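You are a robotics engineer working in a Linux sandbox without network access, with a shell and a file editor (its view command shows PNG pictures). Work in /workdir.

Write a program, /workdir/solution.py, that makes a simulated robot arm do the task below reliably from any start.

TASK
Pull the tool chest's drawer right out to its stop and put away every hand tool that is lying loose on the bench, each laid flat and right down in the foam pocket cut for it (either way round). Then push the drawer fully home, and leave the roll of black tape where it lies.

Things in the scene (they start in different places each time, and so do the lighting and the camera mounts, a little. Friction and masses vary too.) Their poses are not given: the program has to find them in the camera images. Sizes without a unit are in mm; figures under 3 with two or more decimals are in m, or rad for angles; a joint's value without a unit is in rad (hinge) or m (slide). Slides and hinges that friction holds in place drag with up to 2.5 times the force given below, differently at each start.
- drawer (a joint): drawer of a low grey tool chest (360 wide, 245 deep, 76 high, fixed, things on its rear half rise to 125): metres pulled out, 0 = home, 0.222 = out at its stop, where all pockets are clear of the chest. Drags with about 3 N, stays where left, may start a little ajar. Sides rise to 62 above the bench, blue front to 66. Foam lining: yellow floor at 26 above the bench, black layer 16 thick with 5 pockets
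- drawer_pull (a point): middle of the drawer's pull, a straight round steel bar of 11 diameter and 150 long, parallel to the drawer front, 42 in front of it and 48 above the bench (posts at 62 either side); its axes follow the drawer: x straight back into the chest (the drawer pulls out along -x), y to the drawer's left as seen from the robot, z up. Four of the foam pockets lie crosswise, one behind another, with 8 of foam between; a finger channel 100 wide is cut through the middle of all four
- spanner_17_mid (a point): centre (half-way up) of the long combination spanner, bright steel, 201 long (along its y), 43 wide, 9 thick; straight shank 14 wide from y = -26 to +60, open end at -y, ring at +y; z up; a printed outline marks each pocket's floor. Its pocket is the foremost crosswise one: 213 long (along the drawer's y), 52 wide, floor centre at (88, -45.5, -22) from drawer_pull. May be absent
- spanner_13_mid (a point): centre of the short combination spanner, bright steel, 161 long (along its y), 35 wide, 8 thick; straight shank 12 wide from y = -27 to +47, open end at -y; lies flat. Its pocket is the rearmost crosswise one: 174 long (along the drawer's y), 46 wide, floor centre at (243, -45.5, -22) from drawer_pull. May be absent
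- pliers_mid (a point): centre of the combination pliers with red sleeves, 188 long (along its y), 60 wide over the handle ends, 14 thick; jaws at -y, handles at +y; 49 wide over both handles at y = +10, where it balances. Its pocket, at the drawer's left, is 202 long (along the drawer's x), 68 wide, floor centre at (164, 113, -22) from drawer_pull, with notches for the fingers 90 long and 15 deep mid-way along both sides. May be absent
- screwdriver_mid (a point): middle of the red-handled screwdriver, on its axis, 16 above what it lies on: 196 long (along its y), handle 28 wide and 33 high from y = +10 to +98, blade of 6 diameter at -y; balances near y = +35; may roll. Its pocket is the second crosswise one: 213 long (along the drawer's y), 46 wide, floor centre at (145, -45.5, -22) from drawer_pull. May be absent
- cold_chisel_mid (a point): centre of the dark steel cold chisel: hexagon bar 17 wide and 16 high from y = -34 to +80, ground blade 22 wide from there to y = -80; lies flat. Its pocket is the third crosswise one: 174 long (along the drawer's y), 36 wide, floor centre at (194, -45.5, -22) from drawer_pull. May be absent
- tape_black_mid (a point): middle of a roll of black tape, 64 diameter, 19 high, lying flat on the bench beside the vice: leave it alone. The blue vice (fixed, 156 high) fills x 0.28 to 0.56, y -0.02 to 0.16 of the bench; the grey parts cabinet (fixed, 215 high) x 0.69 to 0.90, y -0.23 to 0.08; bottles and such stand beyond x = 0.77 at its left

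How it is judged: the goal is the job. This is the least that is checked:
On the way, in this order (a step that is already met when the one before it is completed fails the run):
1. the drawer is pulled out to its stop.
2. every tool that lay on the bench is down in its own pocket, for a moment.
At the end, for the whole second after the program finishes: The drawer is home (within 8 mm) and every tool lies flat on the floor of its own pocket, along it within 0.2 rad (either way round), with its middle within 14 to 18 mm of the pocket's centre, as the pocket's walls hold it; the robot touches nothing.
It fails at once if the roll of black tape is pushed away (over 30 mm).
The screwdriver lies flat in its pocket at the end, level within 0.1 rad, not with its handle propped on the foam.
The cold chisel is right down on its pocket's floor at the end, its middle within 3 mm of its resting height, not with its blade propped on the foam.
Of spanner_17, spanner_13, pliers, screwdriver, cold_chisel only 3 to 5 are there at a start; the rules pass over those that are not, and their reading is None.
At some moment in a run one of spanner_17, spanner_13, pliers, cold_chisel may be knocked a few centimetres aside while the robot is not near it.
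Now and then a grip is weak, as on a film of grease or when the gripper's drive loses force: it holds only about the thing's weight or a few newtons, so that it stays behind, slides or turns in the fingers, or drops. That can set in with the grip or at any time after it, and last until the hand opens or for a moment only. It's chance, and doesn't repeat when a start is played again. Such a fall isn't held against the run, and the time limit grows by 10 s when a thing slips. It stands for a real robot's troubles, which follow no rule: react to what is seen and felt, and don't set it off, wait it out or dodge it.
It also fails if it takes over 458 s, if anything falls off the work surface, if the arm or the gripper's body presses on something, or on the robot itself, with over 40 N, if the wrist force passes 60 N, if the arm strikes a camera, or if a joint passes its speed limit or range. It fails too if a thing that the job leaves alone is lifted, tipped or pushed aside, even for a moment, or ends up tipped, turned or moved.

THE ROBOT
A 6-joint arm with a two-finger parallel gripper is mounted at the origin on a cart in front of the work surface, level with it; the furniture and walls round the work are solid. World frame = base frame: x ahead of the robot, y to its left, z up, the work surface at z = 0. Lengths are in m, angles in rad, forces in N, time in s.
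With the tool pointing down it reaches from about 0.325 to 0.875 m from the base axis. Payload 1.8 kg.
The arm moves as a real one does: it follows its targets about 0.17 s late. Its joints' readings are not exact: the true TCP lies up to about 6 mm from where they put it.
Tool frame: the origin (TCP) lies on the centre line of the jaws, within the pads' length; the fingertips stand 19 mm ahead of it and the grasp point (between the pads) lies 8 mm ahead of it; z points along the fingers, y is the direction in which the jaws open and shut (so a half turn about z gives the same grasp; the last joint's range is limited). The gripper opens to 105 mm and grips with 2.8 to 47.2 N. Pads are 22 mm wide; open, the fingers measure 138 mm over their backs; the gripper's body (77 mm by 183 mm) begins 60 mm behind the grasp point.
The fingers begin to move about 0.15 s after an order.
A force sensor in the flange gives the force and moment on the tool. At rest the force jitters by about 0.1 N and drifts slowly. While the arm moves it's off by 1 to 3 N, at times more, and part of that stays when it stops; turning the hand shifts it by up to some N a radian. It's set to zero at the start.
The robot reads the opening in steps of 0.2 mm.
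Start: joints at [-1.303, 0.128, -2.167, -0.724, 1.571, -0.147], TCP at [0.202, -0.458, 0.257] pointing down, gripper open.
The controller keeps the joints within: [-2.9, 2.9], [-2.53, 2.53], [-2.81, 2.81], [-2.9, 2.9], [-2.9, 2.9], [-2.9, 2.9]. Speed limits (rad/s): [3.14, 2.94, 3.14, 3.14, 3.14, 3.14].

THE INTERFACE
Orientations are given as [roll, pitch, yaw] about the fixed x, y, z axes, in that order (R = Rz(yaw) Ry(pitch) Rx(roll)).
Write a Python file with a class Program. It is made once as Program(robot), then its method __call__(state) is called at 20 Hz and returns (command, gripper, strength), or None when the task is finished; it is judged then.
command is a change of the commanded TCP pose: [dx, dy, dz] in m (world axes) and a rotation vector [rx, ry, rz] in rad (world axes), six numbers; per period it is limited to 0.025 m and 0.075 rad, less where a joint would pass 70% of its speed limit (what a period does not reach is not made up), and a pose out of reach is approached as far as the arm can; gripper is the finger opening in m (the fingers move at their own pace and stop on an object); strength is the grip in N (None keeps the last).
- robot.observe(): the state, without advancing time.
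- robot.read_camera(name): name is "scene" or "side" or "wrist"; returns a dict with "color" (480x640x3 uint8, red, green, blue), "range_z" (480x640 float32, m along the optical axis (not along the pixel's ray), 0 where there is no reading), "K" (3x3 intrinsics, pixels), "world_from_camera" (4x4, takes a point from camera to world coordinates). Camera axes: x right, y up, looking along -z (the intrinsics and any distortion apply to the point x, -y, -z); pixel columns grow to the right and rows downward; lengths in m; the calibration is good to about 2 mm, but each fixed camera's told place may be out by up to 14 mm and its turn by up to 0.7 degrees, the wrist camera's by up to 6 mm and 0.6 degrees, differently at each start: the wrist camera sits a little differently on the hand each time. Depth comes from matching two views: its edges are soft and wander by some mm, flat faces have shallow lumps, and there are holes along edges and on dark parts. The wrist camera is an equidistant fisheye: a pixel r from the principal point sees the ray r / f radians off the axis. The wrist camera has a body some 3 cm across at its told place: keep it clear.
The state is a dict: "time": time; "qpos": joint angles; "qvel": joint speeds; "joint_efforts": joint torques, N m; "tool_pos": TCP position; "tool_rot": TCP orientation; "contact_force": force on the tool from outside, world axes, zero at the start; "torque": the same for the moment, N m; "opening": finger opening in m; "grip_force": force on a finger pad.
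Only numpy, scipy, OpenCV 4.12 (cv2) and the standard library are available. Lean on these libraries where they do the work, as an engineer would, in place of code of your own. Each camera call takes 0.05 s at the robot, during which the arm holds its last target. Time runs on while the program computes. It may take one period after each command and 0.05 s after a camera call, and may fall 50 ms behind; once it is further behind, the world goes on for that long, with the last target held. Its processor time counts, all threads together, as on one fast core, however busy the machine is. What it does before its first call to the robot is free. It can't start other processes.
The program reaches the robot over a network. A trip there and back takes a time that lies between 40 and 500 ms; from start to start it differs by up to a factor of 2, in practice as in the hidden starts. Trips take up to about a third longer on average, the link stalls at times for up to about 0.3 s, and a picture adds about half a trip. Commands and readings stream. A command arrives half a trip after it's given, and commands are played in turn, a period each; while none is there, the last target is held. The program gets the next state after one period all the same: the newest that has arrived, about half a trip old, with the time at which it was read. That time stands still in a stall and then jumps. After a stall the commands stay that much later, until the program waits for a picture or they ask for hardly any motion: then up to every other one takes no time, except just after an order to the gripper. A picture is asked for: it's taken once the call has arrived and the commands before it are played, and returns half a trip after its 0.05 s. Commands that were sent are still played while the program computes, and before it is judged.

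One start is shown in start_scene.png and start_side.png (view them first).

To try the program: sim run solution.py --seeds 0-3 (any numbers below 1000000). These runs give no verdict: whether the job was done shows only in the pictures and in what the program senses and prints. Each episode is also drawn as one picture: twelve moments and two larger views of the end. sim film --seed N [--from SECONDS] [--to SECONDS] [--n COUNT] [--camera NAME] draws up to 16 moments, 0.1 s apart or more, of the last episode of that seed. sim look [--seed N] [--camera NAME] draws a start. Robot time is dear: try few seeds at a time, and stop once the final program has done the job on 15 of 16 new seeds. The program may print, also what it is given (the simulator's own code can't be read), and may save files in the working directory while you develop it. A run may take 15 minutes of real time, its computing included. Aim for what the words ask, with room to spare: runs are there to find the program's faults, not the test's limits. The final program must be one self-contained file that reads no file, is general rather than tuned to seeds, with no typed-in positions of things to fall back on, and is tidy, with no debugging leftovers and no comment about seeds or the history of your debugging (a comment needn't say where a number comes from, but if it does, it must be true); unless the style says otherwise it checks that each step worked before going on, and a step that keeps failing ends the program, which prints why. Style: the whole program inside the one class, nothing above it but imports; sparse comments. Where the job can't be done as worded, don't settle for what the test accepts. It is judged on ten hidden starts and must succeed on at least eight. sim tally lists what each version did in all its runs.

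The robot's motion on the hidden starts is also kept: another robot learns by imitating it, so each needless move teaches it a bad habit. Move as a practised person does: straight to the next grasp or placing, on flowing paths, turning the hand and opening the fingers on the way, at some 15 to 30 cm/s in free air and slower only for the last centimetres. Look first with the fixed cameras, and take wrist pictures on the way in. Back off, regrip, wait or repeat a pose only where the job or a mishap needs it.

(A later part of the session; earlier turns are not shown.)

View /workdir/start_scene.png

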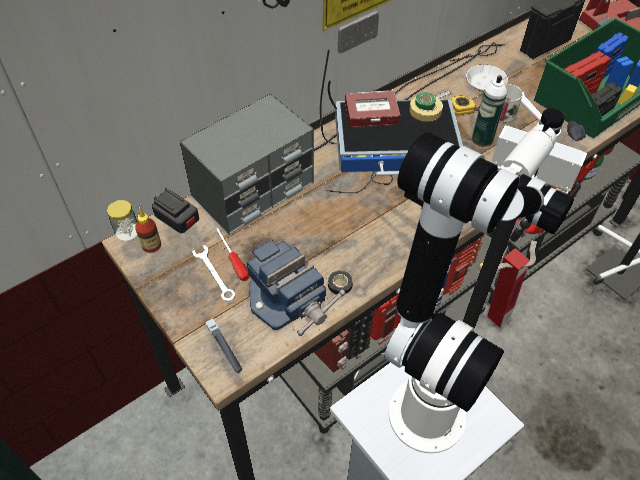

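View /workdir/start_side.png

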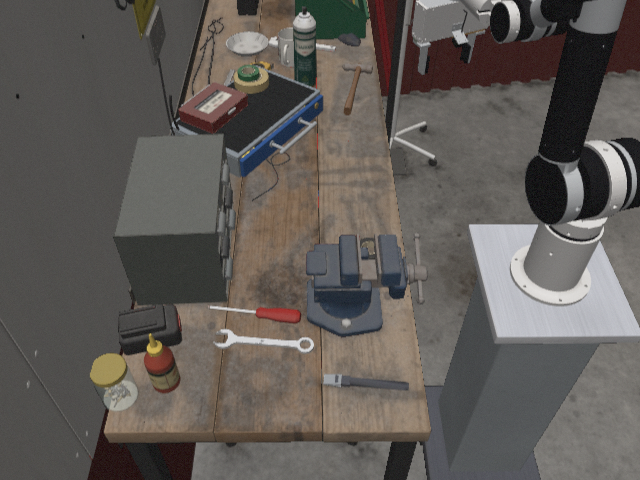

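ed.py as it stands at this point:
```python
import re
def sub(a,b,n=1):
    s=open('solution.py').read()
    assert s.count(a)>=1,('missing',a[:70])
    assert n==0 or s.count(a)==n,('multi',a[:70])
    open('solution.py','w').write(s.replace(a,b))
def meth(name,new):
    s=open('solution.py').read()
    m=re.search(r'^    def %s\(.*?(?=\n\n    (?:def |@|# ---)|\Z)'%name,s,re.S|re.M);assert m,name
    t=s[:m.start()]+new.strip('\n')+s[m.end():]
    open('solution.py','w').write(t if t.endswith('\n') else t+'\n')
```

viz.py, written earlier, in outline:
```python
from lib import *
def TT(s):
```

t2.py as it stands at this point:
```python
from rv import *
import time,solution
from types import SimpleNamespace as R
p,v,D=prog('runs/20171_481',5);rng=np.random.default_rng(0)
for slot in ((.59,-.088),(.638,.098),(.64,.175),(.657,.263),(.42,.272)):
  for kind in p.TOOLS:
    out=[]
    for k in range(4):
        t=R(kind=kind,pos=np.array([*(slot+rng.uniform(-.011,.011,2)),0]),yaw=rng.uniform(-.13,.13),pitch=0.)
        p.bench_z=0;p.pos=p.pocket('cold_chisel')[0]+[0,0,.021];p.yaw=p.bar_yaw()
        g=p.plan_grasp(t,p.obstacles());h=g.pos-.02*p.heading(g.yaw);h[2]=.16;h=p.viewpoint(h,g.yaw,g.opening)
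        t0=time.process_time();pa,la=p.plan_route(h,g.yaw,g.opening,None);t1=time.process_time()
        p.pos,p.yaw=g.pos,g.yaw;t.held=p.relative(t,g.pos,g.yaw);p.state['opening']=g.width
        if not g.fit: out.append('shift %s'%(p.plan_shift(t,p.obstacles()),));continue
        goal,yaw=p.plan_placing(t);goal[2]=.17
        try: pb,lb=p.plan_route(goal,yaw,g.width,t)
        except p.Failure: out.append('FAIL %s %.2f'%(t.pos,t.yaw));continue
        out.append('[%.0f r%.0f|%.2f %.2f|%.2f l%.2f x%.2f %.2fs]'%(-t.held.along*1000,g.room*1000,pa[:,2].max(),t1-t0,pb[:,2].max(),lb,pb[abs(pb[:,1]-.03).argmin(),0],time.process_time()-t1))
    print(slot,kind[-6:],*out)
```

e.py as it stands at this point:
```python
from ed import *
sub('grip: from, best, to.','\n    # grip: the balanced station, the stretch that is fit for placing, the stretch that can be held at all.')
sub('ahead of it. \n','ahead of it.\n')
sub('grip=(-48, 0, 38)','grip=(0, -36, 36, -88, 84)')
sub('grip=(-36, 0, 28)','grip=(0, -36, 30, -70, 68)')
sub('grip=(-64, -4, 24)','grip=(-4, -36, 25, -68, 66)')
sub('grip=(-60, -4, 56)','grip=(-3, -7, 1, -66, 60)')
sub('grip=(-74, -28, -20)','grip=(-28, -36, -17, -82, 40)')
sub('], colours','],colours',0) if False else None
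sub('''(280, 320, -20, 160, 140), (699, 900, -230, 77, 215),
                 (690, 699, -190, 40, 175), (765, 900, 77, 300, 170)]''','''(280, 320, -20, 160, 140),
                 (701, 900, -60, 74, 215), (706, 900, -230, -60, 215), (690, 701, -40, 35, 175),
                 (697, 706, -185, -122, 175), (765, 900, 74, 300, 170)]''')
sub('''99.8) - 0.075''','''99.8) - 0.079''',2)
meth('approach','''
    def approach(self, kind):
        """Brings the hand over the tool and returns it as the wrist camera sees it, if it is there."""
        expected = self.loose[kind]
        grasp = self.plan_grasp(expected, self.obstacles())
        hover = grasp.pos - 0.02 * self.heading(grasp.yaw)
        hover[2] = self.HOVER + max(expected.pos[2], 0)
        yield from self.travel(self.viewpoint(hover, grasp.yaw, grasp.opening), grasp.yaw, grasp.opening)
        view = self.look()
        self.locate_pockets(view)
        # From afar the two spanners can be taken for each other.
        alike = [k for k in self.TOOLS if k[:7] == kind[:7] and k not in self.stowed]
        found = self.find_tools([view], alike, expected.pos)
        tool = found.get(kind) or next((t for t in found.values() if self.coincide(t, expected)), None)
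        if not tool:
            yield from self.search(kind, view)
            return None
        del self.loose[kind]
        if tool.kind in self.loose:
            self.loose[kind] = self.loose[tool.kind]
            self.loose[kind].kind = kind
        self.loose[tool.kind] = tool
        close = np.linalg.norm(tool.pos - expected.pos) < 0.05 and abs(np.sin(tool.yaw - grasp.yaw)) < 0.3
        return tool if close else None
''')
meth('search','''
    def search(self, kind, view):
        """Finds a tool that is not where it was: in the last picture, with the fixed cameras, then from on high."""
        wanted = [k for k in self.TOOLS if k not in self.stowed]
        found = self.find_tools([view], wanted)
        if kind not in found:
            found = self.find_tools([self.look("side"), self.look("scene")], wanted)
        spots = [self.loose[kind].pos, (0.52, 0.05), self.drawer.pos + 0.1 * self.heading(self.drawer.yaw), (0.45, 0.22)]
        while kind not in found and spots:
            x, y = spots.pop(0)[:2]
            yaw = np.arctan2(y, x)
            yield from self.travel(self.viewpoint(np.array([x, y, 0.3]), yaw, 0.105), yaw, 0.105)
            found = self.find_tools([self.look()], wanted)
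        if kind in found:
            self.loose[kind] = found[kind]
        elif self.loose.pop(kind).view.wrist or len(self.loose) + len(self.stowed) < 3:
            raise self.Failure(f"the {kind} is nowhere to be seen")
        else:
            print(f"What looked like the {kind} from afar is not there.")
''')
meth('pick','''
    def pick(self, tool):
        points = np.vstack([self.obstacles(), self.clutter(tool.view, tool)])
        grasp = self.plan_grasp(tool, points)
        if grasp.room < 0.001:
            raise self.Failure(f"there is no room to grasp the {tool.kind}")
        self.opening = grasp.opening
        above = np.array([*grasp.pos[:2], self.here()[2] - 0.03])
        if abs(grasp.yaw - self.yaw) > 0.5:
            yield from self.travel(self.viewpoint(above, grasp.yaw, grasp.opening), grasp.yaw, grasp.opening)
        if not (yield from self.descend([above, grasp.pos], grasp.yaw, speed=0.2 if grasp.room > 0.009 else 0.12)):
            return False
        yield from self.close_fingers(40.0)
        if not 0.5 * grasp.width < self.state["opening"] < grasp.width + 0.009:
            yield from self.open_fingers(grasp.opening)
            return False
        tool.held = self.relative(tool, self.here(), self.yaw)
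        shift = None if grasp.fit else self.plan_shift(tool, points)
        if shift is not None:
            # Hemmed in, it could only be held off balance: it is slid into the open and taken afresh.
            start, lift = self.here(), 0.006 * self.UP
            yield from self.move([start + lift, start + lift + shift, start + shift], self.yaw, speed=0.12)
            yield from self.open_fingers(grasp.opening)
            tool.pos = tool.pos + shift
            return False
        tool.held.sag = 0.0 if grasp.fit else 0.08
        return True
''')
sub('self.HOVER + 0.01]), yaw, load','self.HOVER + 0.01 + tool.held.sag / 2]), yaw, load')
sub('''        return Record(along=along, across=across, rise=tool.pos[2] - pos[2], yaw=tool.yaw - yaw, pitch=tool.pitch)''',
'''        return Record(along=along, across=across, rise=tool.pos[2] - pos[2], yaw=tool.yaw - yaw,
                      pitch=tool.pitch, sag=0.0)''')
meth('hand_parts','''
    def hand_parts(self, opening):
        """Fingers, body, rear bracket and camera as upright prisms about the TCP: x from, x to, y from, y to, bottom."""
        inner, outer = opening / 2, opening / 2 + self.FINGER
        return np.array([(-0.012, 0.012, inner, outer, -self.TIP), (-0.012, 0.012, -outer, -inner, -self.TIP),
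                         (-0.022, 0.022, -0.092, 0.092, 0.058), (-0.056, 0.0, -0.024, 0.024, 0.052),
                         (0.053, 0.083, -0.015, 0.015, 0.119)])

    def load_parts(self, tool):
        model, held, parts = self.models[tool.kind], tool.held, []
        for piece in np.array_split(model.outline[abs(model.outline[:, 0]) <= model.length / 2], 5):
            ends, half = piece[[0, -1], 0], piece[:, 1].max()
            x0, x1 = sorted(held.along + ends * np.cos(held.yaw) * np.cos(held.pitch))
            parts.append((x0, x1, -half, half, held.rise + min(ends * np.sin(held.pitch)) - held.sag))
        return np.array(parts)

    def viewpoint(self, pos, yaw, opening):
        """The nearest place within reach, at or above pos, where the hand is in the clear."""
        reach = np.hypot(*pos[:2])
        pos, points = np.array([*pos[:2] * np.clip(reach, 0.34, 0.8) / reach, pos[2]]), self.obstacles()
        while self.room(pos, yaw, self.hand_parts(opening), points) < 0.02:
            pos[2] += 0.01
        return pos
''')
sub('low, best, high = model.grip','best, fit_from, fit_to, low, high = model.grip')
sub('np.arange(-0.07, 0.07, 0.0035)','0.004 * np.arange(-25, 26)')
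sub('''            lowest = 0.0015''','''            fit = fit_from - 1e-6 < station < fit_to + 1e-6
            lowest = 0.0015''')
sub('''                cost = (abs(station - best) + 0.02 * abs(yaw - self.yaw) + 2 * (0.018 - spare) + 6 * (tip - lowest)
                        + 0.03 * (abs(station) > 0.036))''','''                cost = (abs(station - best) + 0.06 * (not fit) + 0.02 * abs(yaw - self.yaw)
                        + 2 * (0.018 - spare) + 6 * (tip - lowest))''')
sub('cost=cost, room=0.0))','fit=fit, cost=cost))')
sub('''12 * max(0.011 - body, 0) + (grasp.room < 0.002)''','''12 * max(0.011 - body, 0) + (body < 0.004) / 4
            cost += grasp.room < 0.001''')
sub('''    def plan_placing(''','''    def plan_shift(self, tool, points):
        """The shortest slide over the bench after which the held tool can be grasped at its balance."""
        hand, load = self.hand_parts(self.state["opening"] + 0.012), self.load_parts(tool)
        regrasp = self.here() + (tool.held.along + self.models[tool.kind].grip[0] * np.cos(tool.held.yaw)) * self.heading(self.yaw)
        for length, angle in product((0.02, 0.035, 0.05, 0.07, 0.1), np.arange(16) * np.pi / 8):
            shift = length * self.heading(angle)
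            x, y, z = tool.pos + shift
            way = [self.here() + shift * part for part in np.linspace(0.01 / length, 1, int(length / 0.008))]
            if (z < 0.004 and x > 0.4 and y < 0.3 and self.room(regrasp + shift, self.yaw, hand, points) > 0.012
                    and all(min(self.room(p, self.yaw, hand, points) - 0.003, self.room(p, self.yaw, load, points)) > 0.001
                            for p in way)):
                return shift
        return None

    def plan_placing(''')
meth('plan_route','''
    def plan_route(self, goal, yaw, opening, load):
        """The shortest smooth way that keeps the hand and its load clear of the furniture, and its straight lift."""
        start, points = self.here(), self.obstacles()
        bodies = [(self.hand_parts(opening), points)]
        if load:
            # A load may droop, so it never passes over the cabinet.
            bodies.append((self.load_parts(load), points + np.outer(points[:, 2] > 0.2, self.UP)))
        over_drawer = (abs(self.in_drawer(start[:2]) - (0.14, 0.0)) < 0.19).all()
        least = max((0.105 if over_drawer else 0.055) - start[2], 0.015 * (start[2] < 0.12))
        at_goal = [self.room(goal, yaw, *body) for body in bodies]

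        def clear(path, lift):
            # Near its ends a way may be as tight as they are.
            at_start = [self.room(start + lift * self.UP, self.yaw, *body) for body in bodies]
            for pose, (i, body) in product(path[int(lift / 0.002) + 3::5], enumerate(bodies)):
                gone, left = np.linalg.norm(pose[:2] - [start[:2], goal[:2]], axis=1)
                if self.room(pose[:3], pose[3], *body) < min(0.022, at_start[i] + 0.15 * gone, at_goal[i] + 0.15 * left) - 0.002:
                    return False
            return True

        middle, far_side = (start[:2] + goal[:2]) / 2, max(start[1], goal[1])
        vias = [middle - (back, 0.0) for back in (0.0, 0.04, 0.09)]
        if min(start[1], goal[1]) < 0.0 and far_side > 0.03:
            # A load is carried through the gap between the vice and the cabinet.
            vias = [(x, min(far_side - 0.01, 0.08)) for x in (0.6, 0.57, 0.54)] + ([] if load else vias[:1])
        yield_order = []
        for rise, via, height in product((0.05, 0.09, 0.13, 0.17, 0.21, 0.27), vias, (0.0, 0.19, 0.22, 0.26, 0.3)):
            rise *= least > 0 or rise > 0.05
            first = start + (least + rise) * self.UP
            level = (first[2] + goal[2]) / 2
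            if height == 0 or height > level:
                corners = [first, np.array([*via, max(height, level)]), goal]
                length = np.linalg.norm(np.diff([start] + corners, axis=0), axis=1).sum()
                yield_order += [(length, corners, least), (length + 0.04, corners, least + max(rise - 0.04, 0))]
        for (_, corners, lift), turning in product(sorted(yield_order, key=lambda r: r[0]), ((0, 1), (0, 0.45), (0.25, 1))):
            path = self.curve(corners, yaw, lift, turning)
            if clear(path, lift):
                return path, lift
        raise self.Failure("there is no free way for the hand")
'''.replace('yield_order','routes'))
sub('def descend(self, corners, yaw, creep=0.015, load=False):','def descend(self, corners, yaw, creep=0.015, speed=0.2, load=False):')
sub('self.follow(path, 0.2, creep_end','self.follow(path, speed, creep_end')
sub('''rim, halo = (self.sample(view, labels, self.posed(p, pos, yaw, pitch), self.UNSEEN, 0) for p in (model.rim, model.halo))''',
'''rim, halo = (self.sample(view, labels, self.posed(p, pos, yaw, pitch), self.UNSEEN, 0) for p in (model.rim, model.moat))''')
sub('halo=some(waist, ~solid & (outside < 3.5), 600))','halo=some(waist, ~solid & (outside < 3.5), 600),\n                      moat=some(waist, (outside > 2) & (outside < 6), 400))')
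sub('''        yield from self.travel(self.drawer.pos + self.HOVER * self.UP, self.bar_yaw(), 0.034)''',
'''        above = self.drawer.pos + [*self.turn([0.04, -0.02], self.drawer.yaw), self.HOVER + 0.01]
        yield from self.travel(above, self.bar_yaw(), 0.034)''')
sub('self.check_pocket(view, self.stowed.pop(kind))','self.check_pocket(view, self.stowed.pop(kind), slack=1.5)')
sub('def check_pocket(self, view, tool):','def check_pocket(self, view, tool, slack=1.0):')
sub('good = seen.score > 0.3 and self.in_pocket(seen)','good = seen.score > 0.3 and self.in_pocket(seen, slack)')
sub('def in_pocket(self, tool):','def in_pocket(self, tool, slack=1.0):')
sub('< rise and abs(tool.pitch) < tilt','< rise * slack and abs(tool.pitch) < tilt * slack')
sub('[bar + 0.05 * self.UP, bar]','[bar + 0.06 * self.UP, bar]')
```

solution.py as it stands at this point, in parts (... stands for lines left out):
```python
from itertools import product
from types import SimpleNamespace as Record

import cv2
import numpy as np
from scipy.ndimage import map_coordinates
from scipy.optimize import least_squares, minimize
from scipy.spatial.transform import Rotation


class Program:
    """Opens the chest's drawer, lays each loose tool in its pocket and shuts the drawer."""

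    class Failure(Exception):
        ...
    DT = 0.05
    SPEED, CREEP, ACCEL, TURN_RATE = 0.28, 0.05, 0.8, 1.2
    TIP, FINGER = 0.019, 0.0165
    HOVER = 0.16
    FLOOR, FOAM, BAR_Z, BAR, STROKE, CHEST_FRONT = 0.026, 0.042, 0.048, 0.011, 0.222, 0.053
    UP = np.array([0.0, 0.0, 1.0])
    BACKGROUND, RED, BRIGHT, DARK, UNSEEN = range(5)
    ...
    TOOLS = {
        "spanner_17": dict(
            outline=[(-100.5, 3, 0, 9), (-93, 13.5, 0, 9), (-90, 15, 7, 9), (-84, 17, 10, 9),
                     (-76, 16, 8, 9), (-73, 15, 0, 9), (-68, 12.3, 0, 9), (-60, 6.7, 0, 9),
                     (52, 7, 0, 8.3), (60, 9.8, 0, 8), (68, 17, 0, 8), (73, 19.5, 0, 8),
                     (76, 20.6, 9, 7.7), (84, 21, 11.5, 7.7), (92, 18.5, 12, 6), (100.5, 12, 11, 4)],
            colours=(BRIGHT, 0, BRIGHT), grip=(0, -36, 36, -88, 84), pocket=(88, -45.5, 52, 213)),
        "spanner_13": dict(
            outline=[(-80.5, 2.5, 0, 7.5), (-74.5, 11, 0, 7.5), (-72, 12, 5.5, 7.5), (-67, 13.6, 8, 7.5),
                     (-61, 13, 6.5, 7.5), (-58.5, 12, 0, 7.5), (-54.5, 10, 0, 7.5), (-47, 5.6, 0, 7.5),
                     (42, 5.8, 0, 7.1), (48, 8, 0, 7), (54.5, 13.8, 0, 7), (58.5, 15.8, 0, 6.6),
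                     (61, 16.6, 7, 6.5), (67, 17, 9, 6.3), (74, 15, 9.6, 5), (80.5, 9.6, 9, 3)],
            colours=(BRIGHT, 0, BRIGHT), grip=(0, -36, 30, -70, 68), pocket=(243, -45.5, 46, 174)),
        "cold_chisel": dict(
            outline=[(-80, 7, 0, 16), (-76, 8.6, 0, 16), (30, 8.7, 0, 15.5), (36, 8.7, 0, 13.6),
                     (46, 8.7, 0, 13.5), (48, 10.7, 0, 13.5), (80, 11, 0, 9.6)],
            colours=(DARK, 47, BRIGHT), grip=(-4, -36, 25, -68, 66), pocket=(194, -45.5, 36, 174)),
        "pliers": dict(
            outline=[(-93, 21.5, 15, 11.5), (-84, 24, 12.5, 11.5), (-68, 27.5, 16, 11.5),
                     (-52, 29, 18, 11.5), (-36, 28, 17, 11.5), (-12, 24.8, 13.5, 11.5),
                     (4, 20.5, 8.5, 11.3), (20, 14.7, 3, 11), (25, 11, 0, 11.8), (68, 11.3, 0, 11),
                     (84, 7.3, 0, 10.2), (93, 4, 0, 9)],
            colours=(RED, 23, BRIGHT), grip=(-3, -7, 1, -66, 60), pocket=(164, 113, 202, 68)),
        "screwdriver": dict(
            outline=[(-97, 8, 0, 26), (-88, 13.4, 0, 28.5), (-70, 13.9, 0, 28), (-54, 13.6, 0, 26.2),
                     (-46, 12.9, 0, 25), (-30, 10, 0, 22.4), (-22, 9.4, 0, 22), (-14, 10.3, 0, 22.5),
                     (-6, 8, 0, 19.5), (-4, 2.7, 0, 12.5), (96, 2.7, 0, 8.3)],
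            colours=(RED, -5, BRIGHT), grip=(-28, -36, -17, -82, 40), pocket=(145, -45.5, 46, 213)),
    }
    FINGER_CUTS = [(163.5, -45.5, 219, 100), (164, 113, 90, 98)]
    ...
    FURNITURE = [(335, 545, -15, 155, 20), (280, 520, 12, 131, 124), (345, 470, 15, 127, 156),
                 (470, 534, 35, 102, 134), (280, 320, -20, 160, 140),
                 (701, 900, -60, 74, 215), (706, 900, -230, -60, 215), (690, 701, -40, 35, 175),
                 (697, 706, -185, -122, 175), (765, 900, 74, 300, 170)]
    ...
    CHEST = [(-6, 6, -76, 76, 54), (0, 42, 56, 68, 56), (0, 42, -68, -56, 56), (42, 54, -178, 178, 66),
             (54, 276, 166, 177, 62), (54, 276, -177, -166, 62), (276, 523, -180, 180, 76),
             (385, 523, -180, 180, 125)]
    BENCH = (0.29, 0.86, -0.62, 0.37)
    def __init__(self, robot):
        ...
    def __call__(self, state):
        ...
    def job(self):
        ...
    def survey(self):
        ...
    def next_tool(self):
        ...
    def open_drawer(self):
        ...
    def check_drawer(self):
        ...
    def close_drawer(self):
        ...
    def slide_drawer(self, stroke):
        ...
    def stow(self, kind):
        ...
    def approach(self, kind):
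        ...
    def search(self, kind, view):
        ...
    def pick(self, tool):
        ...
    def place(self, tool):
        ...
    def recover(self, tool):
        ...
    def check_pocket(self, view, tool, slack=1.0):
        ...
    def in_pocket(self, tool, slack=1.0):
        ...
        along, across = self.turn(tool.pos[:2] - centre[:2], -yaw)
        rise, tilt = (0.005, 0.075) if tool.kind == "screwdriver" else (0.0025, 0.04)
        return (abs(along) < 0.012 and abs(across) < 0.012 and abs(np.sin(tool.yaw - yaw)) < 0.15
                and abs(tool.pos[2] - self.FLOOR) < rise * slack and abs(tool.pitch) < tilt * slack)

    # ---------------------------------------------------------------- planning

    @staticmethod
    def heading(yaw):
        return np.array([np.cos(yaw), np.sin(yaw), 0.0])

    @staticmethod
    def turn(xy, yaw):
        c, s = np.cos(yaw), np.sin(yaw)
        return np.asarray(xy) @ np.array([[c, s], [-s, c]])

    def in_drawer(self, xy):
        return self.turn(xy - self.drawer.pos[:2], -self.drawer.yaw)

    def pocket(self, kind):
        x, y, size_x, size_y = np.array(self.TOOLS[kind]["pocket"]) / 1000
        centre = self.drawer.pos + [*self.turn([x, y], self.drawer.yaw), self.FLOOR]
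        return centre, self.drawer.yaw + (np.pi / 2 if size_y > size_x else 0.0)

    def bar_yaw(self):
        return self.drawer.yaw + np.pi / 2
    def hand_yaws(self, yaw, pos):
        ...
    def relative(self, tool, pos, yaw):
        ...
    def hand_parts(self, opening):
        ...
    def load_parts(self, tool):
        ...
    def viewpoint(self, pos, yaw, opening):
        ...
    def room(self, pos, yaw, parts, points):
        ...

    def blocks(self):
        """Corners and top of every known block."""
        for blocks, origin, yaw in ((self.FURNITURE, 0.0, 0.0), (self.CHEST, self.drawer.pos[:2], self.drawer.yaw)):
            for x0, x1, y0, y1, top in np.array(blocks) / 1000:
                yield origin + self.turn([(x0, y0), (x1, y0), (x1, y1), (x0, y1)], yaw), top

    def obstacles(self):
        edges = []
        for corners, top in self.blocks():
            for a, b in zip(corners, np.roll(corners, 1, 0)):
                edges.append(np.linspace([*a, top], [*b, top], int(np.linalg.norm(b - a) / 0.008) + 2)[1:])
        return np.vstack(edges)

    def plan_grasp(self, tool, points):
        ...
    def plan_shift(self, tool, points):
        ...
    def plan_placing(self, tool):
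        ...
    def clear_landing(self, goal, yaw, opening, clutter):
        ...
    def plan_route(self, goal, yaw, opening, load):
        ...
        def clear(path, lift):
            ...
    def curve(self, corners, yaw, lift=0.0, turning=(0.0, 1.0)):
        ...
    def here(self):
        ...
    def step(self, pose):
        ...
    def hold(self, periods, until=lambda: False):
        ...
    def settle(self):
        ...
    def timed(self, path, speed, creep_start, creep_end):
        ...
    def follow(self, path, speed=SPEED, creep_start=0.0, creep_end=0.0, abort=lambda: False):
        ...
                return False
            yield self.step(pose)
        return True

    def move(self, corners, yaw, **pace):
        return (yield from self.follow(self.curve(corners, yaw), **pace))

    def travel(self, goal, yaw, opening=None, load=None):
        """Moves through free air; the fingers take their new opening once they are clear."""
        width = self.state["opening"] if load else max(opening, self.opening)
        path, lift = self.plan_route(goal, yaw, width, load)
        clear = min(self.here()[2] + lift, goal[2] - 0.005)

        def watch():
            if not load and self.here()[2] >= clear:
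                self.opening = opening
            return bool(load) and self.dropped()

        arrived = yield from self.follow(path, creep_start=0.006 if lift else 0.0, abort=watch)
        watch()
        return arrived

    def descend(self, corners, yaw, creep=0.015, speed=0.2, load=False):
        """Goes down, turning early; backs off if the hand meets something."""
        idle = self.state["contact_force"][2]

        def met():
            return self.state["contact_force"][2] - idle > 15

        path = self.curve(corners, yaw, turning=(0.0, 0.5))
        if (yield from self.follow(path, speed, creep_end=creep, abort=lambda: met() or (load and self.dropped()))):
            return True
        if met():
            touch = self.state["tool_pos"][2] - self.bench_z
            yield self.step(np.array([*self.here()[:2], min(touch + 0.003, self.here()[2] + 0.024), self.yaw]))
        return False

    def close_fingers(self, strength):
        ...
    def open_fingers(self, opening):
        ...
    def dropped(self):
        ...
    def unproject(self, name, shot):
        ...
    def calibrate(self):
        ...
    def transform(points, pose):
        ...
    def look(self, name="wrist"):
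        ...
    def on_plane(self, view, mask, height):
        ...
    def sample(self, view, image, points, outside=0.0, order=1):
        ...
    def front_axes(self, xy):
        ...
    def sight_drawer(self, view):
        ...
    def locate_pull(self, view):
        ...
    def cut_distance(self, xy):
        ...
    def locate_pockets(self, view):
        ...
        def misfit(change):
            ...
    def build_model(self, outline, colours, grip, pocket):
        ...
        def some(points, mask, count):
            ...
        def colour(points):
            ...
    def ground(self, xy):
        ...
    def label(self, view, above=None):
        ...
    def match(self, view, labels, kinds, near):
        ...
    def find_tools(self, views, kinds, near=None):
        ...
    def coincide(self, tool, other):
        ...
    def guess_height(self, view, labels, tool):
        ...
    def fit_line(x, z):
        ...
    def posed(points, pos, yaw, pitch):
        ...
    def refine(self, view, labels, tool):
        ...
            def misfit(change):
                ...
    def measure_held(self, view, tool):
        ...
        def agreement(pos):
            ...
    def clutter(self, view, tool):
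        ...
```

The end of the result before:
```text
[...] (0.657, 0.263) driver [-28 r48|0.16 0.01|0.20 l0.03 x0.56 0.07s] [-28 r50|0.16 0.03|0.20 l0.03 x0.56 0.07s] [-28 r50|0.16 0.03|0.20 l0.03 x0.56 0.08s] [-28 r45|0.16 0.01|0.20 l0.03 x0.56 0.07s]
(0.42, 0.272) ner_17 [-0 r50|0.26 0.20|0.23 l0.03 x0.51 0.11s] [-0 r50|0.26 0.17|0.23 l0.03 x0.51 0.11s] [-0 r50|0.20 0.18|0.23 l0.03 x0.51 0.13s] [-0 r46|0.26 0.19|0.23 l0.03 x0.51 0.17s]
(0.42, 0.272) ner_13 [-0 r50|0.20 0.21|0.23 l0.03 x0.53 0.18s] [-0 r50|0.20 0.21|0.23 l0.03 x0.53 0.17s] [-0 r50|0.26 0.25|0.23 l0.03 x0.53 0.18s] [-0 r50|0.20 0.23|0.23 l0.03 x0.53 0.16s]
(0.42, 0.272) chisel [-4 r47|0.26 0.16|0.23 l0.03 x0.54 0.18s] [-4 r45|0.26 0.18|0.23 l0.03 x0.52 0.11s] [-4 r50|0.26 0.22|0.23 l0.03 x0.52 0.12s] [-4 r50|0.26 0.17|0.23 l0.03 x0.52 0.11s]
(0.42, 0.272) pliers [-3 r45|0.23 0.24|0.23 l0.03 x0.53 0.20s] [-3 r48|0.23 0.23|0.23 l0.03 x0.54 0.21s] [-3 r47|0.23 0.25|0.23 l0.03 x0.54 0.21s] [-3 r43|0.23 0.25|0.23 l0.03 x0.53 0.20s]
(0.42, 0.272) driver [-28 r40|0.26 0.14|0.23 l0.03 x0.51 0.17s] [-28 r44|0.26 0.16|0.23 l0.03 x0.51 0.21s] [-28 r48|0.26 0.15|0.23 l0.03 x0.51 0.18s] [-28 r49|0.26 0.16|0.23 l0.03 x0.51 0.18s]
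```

```bash
cd /workdir; cat > e.py <<'E'
from ed import *
sub('from scipy.ndimage import map_coordinates','from scipy.ndimage import gaussian_filter1d, map_coordinates')
sub('from scipy.spatial.transform','from scipy.spatial import ConvexHull\nfrom scipy.spatial.transform')
meth('room','''
    @staticmethod
    def gaps(poses, parts, points):
        """Level distance of each point from each part at each pose (x, y, yaw)."""
        dx, dy = (points[:, k, None] - poses[:, k] for k in (0, 1))
        c, s = np.cos(poses[:, 2]), np.sin(poses[:, 2])
        x, y = (dx * c + dy * s).astype(np.float32), (dy * c - dx * s).astype(np.float32)
        x0, x1, y0, y1 = parts[:, :4].T[..., None, None].astype(np.float32)
        return np.sqrt((x - np.clip(x, x0, x1)) ** 2 + (y - np.clip(y, y0, y1)) ** 2)

    def room(self, pos, yaw, parts, points):
        """The least distance, up to 5 cm, from the parts to the points."""
        points = points[(np.abs(points[:, :2] - pos[:2]) < 0.2).all(1) & (points[:, 2] > pos[2] + parts[:, 4].min() - 0.05)]
        level = self.gaps(np.array([[*pos[:2], yaw]]), parts, points)[..., 0]
        return np.hypot(level, np.maximum(parts[:, 4:] + pos[2] - points[:, 2], 0)).min(initial=0.05)
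''')
sub('def obstacles(self):','def obstacles(self, spacing=0.008):')
sub('np.linalg.norm(b - a) / 0.008','np.linalg.norm(b - a) / spacing')
meth('plan_route','''
    def plan_route(self, goal, yaw, opening, load):
        """A short way to the goal, no higher than the furniture under the hand and its load demands."""
        start, margin, t = self.here(), 0.024, np.linspace(0, 1, 24)[:, None]
        points = self.obstacles(0.02)
        points = points[((points[:, :2] > np.minimum(start, goal)[:2] - 0.17)
                         & (points[:, :2] < np.maximum(start, goal)[:2] + 0.17)).all(1) & (points[:, 2] > 0.04)]
        parts, tops = self.hand_parts(opening), np.tile(points[:, 2], (5, 1))
        tracks, turnings = [(start * 2 / 3 + goal / 3, start / 3 + goal * 2 / 3)], [(0.0, 1.0)]
        if load:
            # A load may droop, so it gives the cabinet's top a wide berth.
            parts = np.vstack([parts, self.load_parts(load)])
            tops = np.vstack([tops, tops + 0.12 * (tops > 0.17)])
            turnings += [(0.0, 0.5), (0.25, 1.0)]
            for x, early in product((0.62, 0.56, 0.5), (0.0, 0.3)):
                tracks.append([np.array([x, start[1] + share * (goal[1] - start[1]), 0]) for share in (early, 0.6)])
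        over_drawer = (abs(self.in_drawer(start[:2]) - (0.14, 0.0)) < 0.19).all()
        lifted = max(0.135 if over_drawer else 0.09, start[2])
        routes = []
        for (a, b), (begin, end) in product(tracks, turnings):
            xy = ((1 - t) ** 3 * start + 3 * t * (1 - t) ** 2 * a + 3 * t ** 2 * (1 - t) * b + t ** 3 * goal)[:, :2]
            share = np.clip((t - begin) / (end - begin), 0, 1)
            track = np.hstack([xy, self.yaw + (yaw - self.yaw) * share ** 2 * (3 - 2 * share)])
            gaps = self.gaps(track, parts, points)
            near = gaps < margin
            # What the load lies close to at the start need only be left behind.
            near[5:] &= gaps[5:] < gaps[5:, :, :1] - 0.002 + 0.15 * np.linalg.norm(xy - start[:2], axis=1)
            z = np.where(near, (tops - parts[:, 4:] + margin)[..., None], 0).max((0, 1), initial=0)
            z = np.maximum.reduce([z, np.r_[z[1:], goal[2]], np.r_[lifted, z[:-1]]])
            z = self.envelope(t[:, 0], z)
            poses = np.vstack([[*start, self.yaw], np.column_stack([xy, z, track[:, 2]]), [*goal, yaw]])
            legs = np.linalg.norm(np.diff(poses[:, :3], axis=0), axis=1)
            # Nothing should be carried over the vice or the tape beside it.
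            over_vice = np.clip((0.58 - poses[1:, 0]) / 0.05, 0, 1) * (abs(poses[1:, 1] - 0.01) < 0.13)
            routes.append((legs @ (1 + 0.8 * over_vice) + 0.02 * (1 - end + begin), poses))
        return min(routes, key=lambda route: route[0])[1]

    @staticmethod
    def envelope(t, z):
        """The taut line over all the heights."""
        outline = np.column_stack([np.r_[t, 0, 1], np.r_[z, -1, -1]])
        top = np.sort([i for i in ConvexHull(outline).vertices if i < len(t)])
        return np.interp(t, t[top], z[top])
''')
meth('curve','''
    @staticmethod
    def curve(poses, rounding):
        """Closely spaced poses (x, y, z, yaw) along a polyline, its corners rounded."""
        arc = np.r_[0, np.cumsum(np.linalg.norm(np.diff(poses, axis=0) * [1, 1, 1, 0.1], axis=1) + 1e-9)]
        s, ds = np.linspace(0, arc[-1], int(arc[-1] / 0.002) + 12, retstep=True)
        line = np.column_stack([np.interp(s, arc, axis) for axis in np.transpose(poses)])
        mirrored = np.pad(line, ((len(s), len(s)), (0, 0)), mode="reflect", reflect_type="odd")
        return gaussian_filter1d(mirrored, min(rounding / ds, len(s) / 5), axis=0)[len(s):-len(s)]
''')
meth('move','''
    def move(self, corners, yaw, rounding=0.014, **pace):
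        """Moves through the corners, turning the hand on the way to the first."""
        poses = [[*self.here(), self.yaw]] + [[*corner, yaw] for corner in corners]
        return (yield from self.follow(self.curve(poses, rounding), **pace))
''')
meth('travel','''
    def travel(self, goal, yaw, opening=None, load=None):
        """Moves through free air; the fingers take their new opening once they are clear."""
        width = self.state["opening"] if load else max(opening, self.opening)
        poses = self.plan_route(goal, yaw, width, load)
        clear = min(poses[1, 2] - 0.03, goal[2] - 0.005)

        def watch():
            if not load and self.here()[2] >= clear:
                self.opening = opening
            return bool(load) and self.dropped()

        creep = 0.006 if self.here()[2] < 0.1 else 0.0
        return (yield from self.follow(self.curve(poses, 0.024), creep_start=creep, abort=watch))
''')
sub('''        path = self.curve(corners, yaw, turning=(0.0, 0.5))
        if (yield from self.follow(path, speed, creep_end=creep, abort=lambda: met() or (load and self.dropped()))):''',
'''        if (yield from self.move(corners, yaw, speed=speed, creep_end=creep, abort=lambda: met() or (load and self.dropped()))):''')
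sub('start + shift], self.yaw, speed=0.12)','start + shift], self.yaw, 0.003, speed=0.12)')
E
python3 e.py; python3 - <<'E'
s=open('/workdir/wrap.txt').read()
s=s.replace("p = r[0]; s.rt = 'route len %.2f top %.2f lift %.3f cpu %.2f' % (np.linalg.norm(np.diff(p[:, :3], axis=0), axis=1).sum(), p[:, 2].max(), r[1], t)","p = r; s.rt = 'route len %.2f top %.2f cpu %.2f' % (np.linalg.norm(np.diff(p[:, :3], axis=0), axis=1).sum(), p[:, 2].max(), t)").replace('t > .1 or p[:, 2].max() > .225','t > .15 or p[:, 2].max() > .235')
open('/workdir/wrap.txt','w').write(s)
s=open('/workdir/t2.py').read()
s=s.replace("pa,la=p.plan_route(h,g.yaw,g.opening,None)","pa=p.curve(p.plan_route(h,g.yaw,g.opening,None),.024)").replace("pb,lb=p.plan_route(goal,yaw,g.width,t)","pb=p.curve(p.plan_route(goal,yaw,g.width,t),.024);t2=time.process_time()-t1;O=p.obstacles();lb=min(p.room(q[:3],q[3],np.vstack([p.hand_parts(g.width),p.load_parts(t)]),O) for q in pb[::3] if np.linalg.norm(q[:2]-g.pos[:2])>.03)*1000;paths.append((pa,pb))").replace('l%.2f','c%.0f').replace('time.process_time()-t1))','t2))').replace('for slot in','paths=[]\nfor slot in')
s+='''
from viz import scat
O=p.obstacles(.002);A=np.vstack([a[:,:3] for a,b in paths[::4]]);B=np.vstack([b[:,:3] for a,b in paths[::4]]);P=np.vstack([O,A,B]);col=np.array([[200]*3]*len(O)+[[0,255,0]]*len(A)+[[0,140,255]]*len(B),'u1')
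cv2.imwrite('m1.png',np.vstack([scat(P,1,0,(-.55,.3),(.4,.8),.0008,col),scat(P,1,2,(-.55,0),(.4,.3),.0008,col)]))
'''
open('/workdir/t2.py','w').write(s)
E
OMP_NUM_THREADS=1 OPENBLAS_NUM_THREADS=1 python3 t2.py
```

View /workdir/m1.png

```text
(0.59, -0.088) ner_17 [-0 r24|0.16 0.00|0.17 c26 x0.59 0.02s] [-0 r28|0.16 0.00|0.17 c31 x0.58 0.02s] [-0 r27|0.16 0.00|0.17 c21 x0.59 0.02s] [-0 r22|0.16 0.00|0.17 c29 x0.60 0.02s]
(0.59, -0.088) ner_13 [-0 r21|0.16 0.00|0.17 c26 x0.60 0.01s] [-0 r34|0.16 0.00|0.17 c28 x0.58 0.02s] [-0 r27|0.16 0.00|0.17 c28 x0.59 0.01s] [-0 r33|0.16 0.00|0.17 c29 x0.58 0.01s]
(0.59, -0.088) chisel [-4 r33|0.16 0.00|0.17 c28 x0.59 0.02s] [-4 r23|0.16 0.00|0.17 c25 x0.60 0.02s] [-4 r27|0.16 0.00|0.17 c28 x0.59 0.01s] [-4 r29|0.16 0.00|0.17 c28 x0.59 0.01s]
(0.59, -0.088) pliers [-3 r27|0.16 0.00|0.17 c24 x0.59 0.01s] [-3 r30|0.16 0.00|0.17 c31 x0.58 0.01s] [-3 r29|0.16 0.00|0.17 c28 x0.59 0.01s] [-3 r24|0.16 0.00|0.17 c25 x0.60 0.01s]
(0.59, -0.088) driver [-20 r13|0.16 0.00|0.17 c28 x0.56 0.02s] [-28 r18|0.16 0.00|0.17 c27 x0.56 0.02s] [-28 r17|0.16 0.00|0.17 c29 x0.56 0.02s] [-28 r20|0.16 0.00|0.17 c30 x0.57 0.02s]
(0.638, 0.098) ner_17 [-28 r12|0.16 0.00|0.38 c50 x0.61 0.02s] [-32 r12|0.18 0.00|0.18 c4 x0.57 0.02s] [-0 r16|0.16 0.00|0.38 c50 x0.62 0.02s] [-0 r20|0.16 0.00|0.20 c17 x0.54 0.02s]
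(0.638, 0.098) ner_13 [-0 r19|0.16 0.00|0.38 c50 x0.61 0.02s] [-0 r20|0.16 0.00|0.20 c21 x0.55 0.02s] [-0 r12|0.16 0.00|0.38 c50 x0.62 0.02s] [-0 r14|0.16 0.00|0.20 c16 x0.55 0.02s]
(0.638, 0.098) chisel [-4 r18|0.16 0.00|0.20 c25 x0.55 0.02s] [-36 r7|0.16 0.00|0.18 c10 x0.55 0.02s] [-16 r11|0.16 0.00|0.38 c50 x0.61 0.02s] [-4 r15|0.16 0.00|0.18 c24 x0.59 0.02s]
(0.638, 0.098) pliers [-3 r26|0.16 0.00|0.20 c23 x0.54 0.01s] shift [0.0141 0.0141 0.    ] [-3 r14|0.16 0.00|0.38 c50 x0.60 0.01s] [-3 r15|0.16 0.00|0.38 c50 x0.60 0.01s]
(0.638, 0.098) driver [-24 r14|0.18 0.00|0.18 c24 x0.57 0.02s] [-24 r11|0.18 0.00|0.18 c20 x0.57 0.02s] [-28 r16|0.16 0.00|0.18 c24 x0.58 0.02s] [-24 r13|0.18 0.00|0.18 c24 x0.57 0.02s]
(0.64, 0.175) ner_17 [-0 r33|0.16 0.00|0.20 c24 x0.56 0.02s] [-0 r40|0.16 0.00|0.20 c30 x0.57 0.02s] [-0 r32|0.16 0.00|0.20 c31 x0.57 0.02s] [-0 r44|0.16 0.00|0.20 c24 x0.56 0.02s]
(0.64, 0.175) ner_13 [-0 r35|0.16 0.00|0.18 c23 x0.58 0.02s] [-0 r41|0.16 0.00|0.18 c23 x0.58 0.02s] [-0 r28|0.16 0.00|0.18 c23 x0.58 0.02s] [-0 r39|0.16 0.00|0.18 c23 x0.58 0.02s]
(0.64, 0.175) chisel [-4 r47|0.16 0.00|0.18 c23 x0.57 0.02s] [-4 r29|0.16 0.00|0.18 c23 x0.57 0.02s] [-4 r50|0.16 0.00|0.18 c24 x0.57 0.02s] [-4 r35|0.16 0.00|0.18 c23 x0.57 0.02s]
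(0.64, 0.175) pliers [-3 r24|0.16 0.00|0.20 c24 x0.55 0.01s] [-3 r50|0.18 0.00|0.20 c24 x0.57 0.01s] [-3 r41|0.18 0.00|0.20 c24 x0.57 0.01s] [-3 r38|0.18 0.00|0.34 c50 x0.57 0.01s]
(0.64, 0.175) driver [-28 r50|0.18 0.00|0.18 c23 x0.57 0.02s] [-28 r50|0.18 0.00|0.18 c23 x0.57 0.02s] [-28 r50|0.18 0.00|0.18 c23 x0.56 0.02s] [-28 r50|0.18 0.00|0.18 c23 x0.56 0.02s]
(0.657, 0.263) ner_17 [-0 r16|0.16 0.00|0.18 c16 x0.60 0.02s] [-0 r20|0.16 0.00|0.18 c18 x0.60 0.02s] [-0 r27|0.16 0.00|0.18 c22 x0.59 0.02s] [-0 r23|0.16 0.00|0.18 c19 x0.60 0.02s]
(0.657, 0.263) ner_13 [-0 r24|0.16 0.00|0.18 c24 x0.59 0.02s] [-0 r23|0.16 0.00|0.18 c24 x0.59 0.02s] [-0 r14|0.16 0.00|0.18 c24 x0.59 0.02s] [-0 r31|0.16 0.00|0.18 c24 x0.58 0.02s]
(0.657, 0.263) chisel [-4 r26|0.16 0.00|0.18 c26 x0.60 0.02s] [-4 r38|0.16 0.00|0.18 c24 x0.60 0.02s] [-4 r35|0.16 0.00|0.18 c24 x0.60 0.02s] [-4 r24|0.16 0.00|0.18 c24 x0.61 0.02s]
(0.657, 0.263) pliers [-3 r19|0.18 0.00|0.20 c25 x0.57 0.02s] [-3 r21|0.16 0.00|0.20 c24 x0.57 0.02s] [-3 r36|0.18 0.00|0.20 c25 x0.57 0.01s] [-3 r24|0.16 0.00|0.20 c24 x0.57 0.02s]
(0.657, 0.263) driver [-28 r48|0.18 0.00|0.18 c19 x0.60 0.02s] [-28 r50|0.18 0.00|0.18 c22 x0.60 0.02s] [-28 r50|0.18 0.00|0.18 c23 x0.57 0.02s] [-28 r45|0.18 0.00|0.18 c17 x0.60 0.02s]
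(0.42, 0.272) ner_17 [-0 r50|0.20 0.00|0.20 c21 x0.56 0.01s] [-0 r50|0.20 0.00|0.20 c20 x0.56 0.01s] [-0 r50|0.20 0.00|0.20 c21 x0.56 0.01s] [-0 r46|0.20 0.00|0.20 c24 x0.57 0.01s]
(0.42, 0.272) ner_13 [-0 r50|0.20 0.00|0.20 c27 x0.58 0.02s] [-0 r50|0.20 0.00|0.20 c25 x0.58 0.02s] [-0 r50|0.20 0.00|0.20 c25 x0.58 0.02s] [-0 r50|0.20 0.00|0.20 c25 x0.58 0.02s]
(0.42, 0.272) chisel [-4 r47|0.20 0.00|0.20 c25 x0.58 0.01s] [-4 r45|0.20 0.00|0.20 c25 x0.58 0.01s] [-4 r50|0.20 0.00|0.20 c27 x0.58 0.02s] [-4 r50|0.20 0.00|0.20 c27 x0.58 0.02s]
(0.42, 0.272) pliers [-3 r45|0.20 0.00|0.20 c24 x0.55 0.02s] [-3 r48|0.20 0.00|0.20 c24 x0.55 0.02s] [-3 r47|0.20 0.00|0.20 c24 x0.55 0.02s] [-3 r43|0.20 0.00|0.20 c24 x0.55 0.02s]
(0.42, 0.272) driver [-28 r40|0.20 0.00|0.20 c12 x0.57 0.01s] [-28 r44|0.20 0.00|0.20 c14 x0.57 0.01s] [-28 r48|0.20 0.00|0.20 c11 x0.57 0.01s] [-28 r49|0.20 0.00|0.20 c16 x0.57 0.01s]
```

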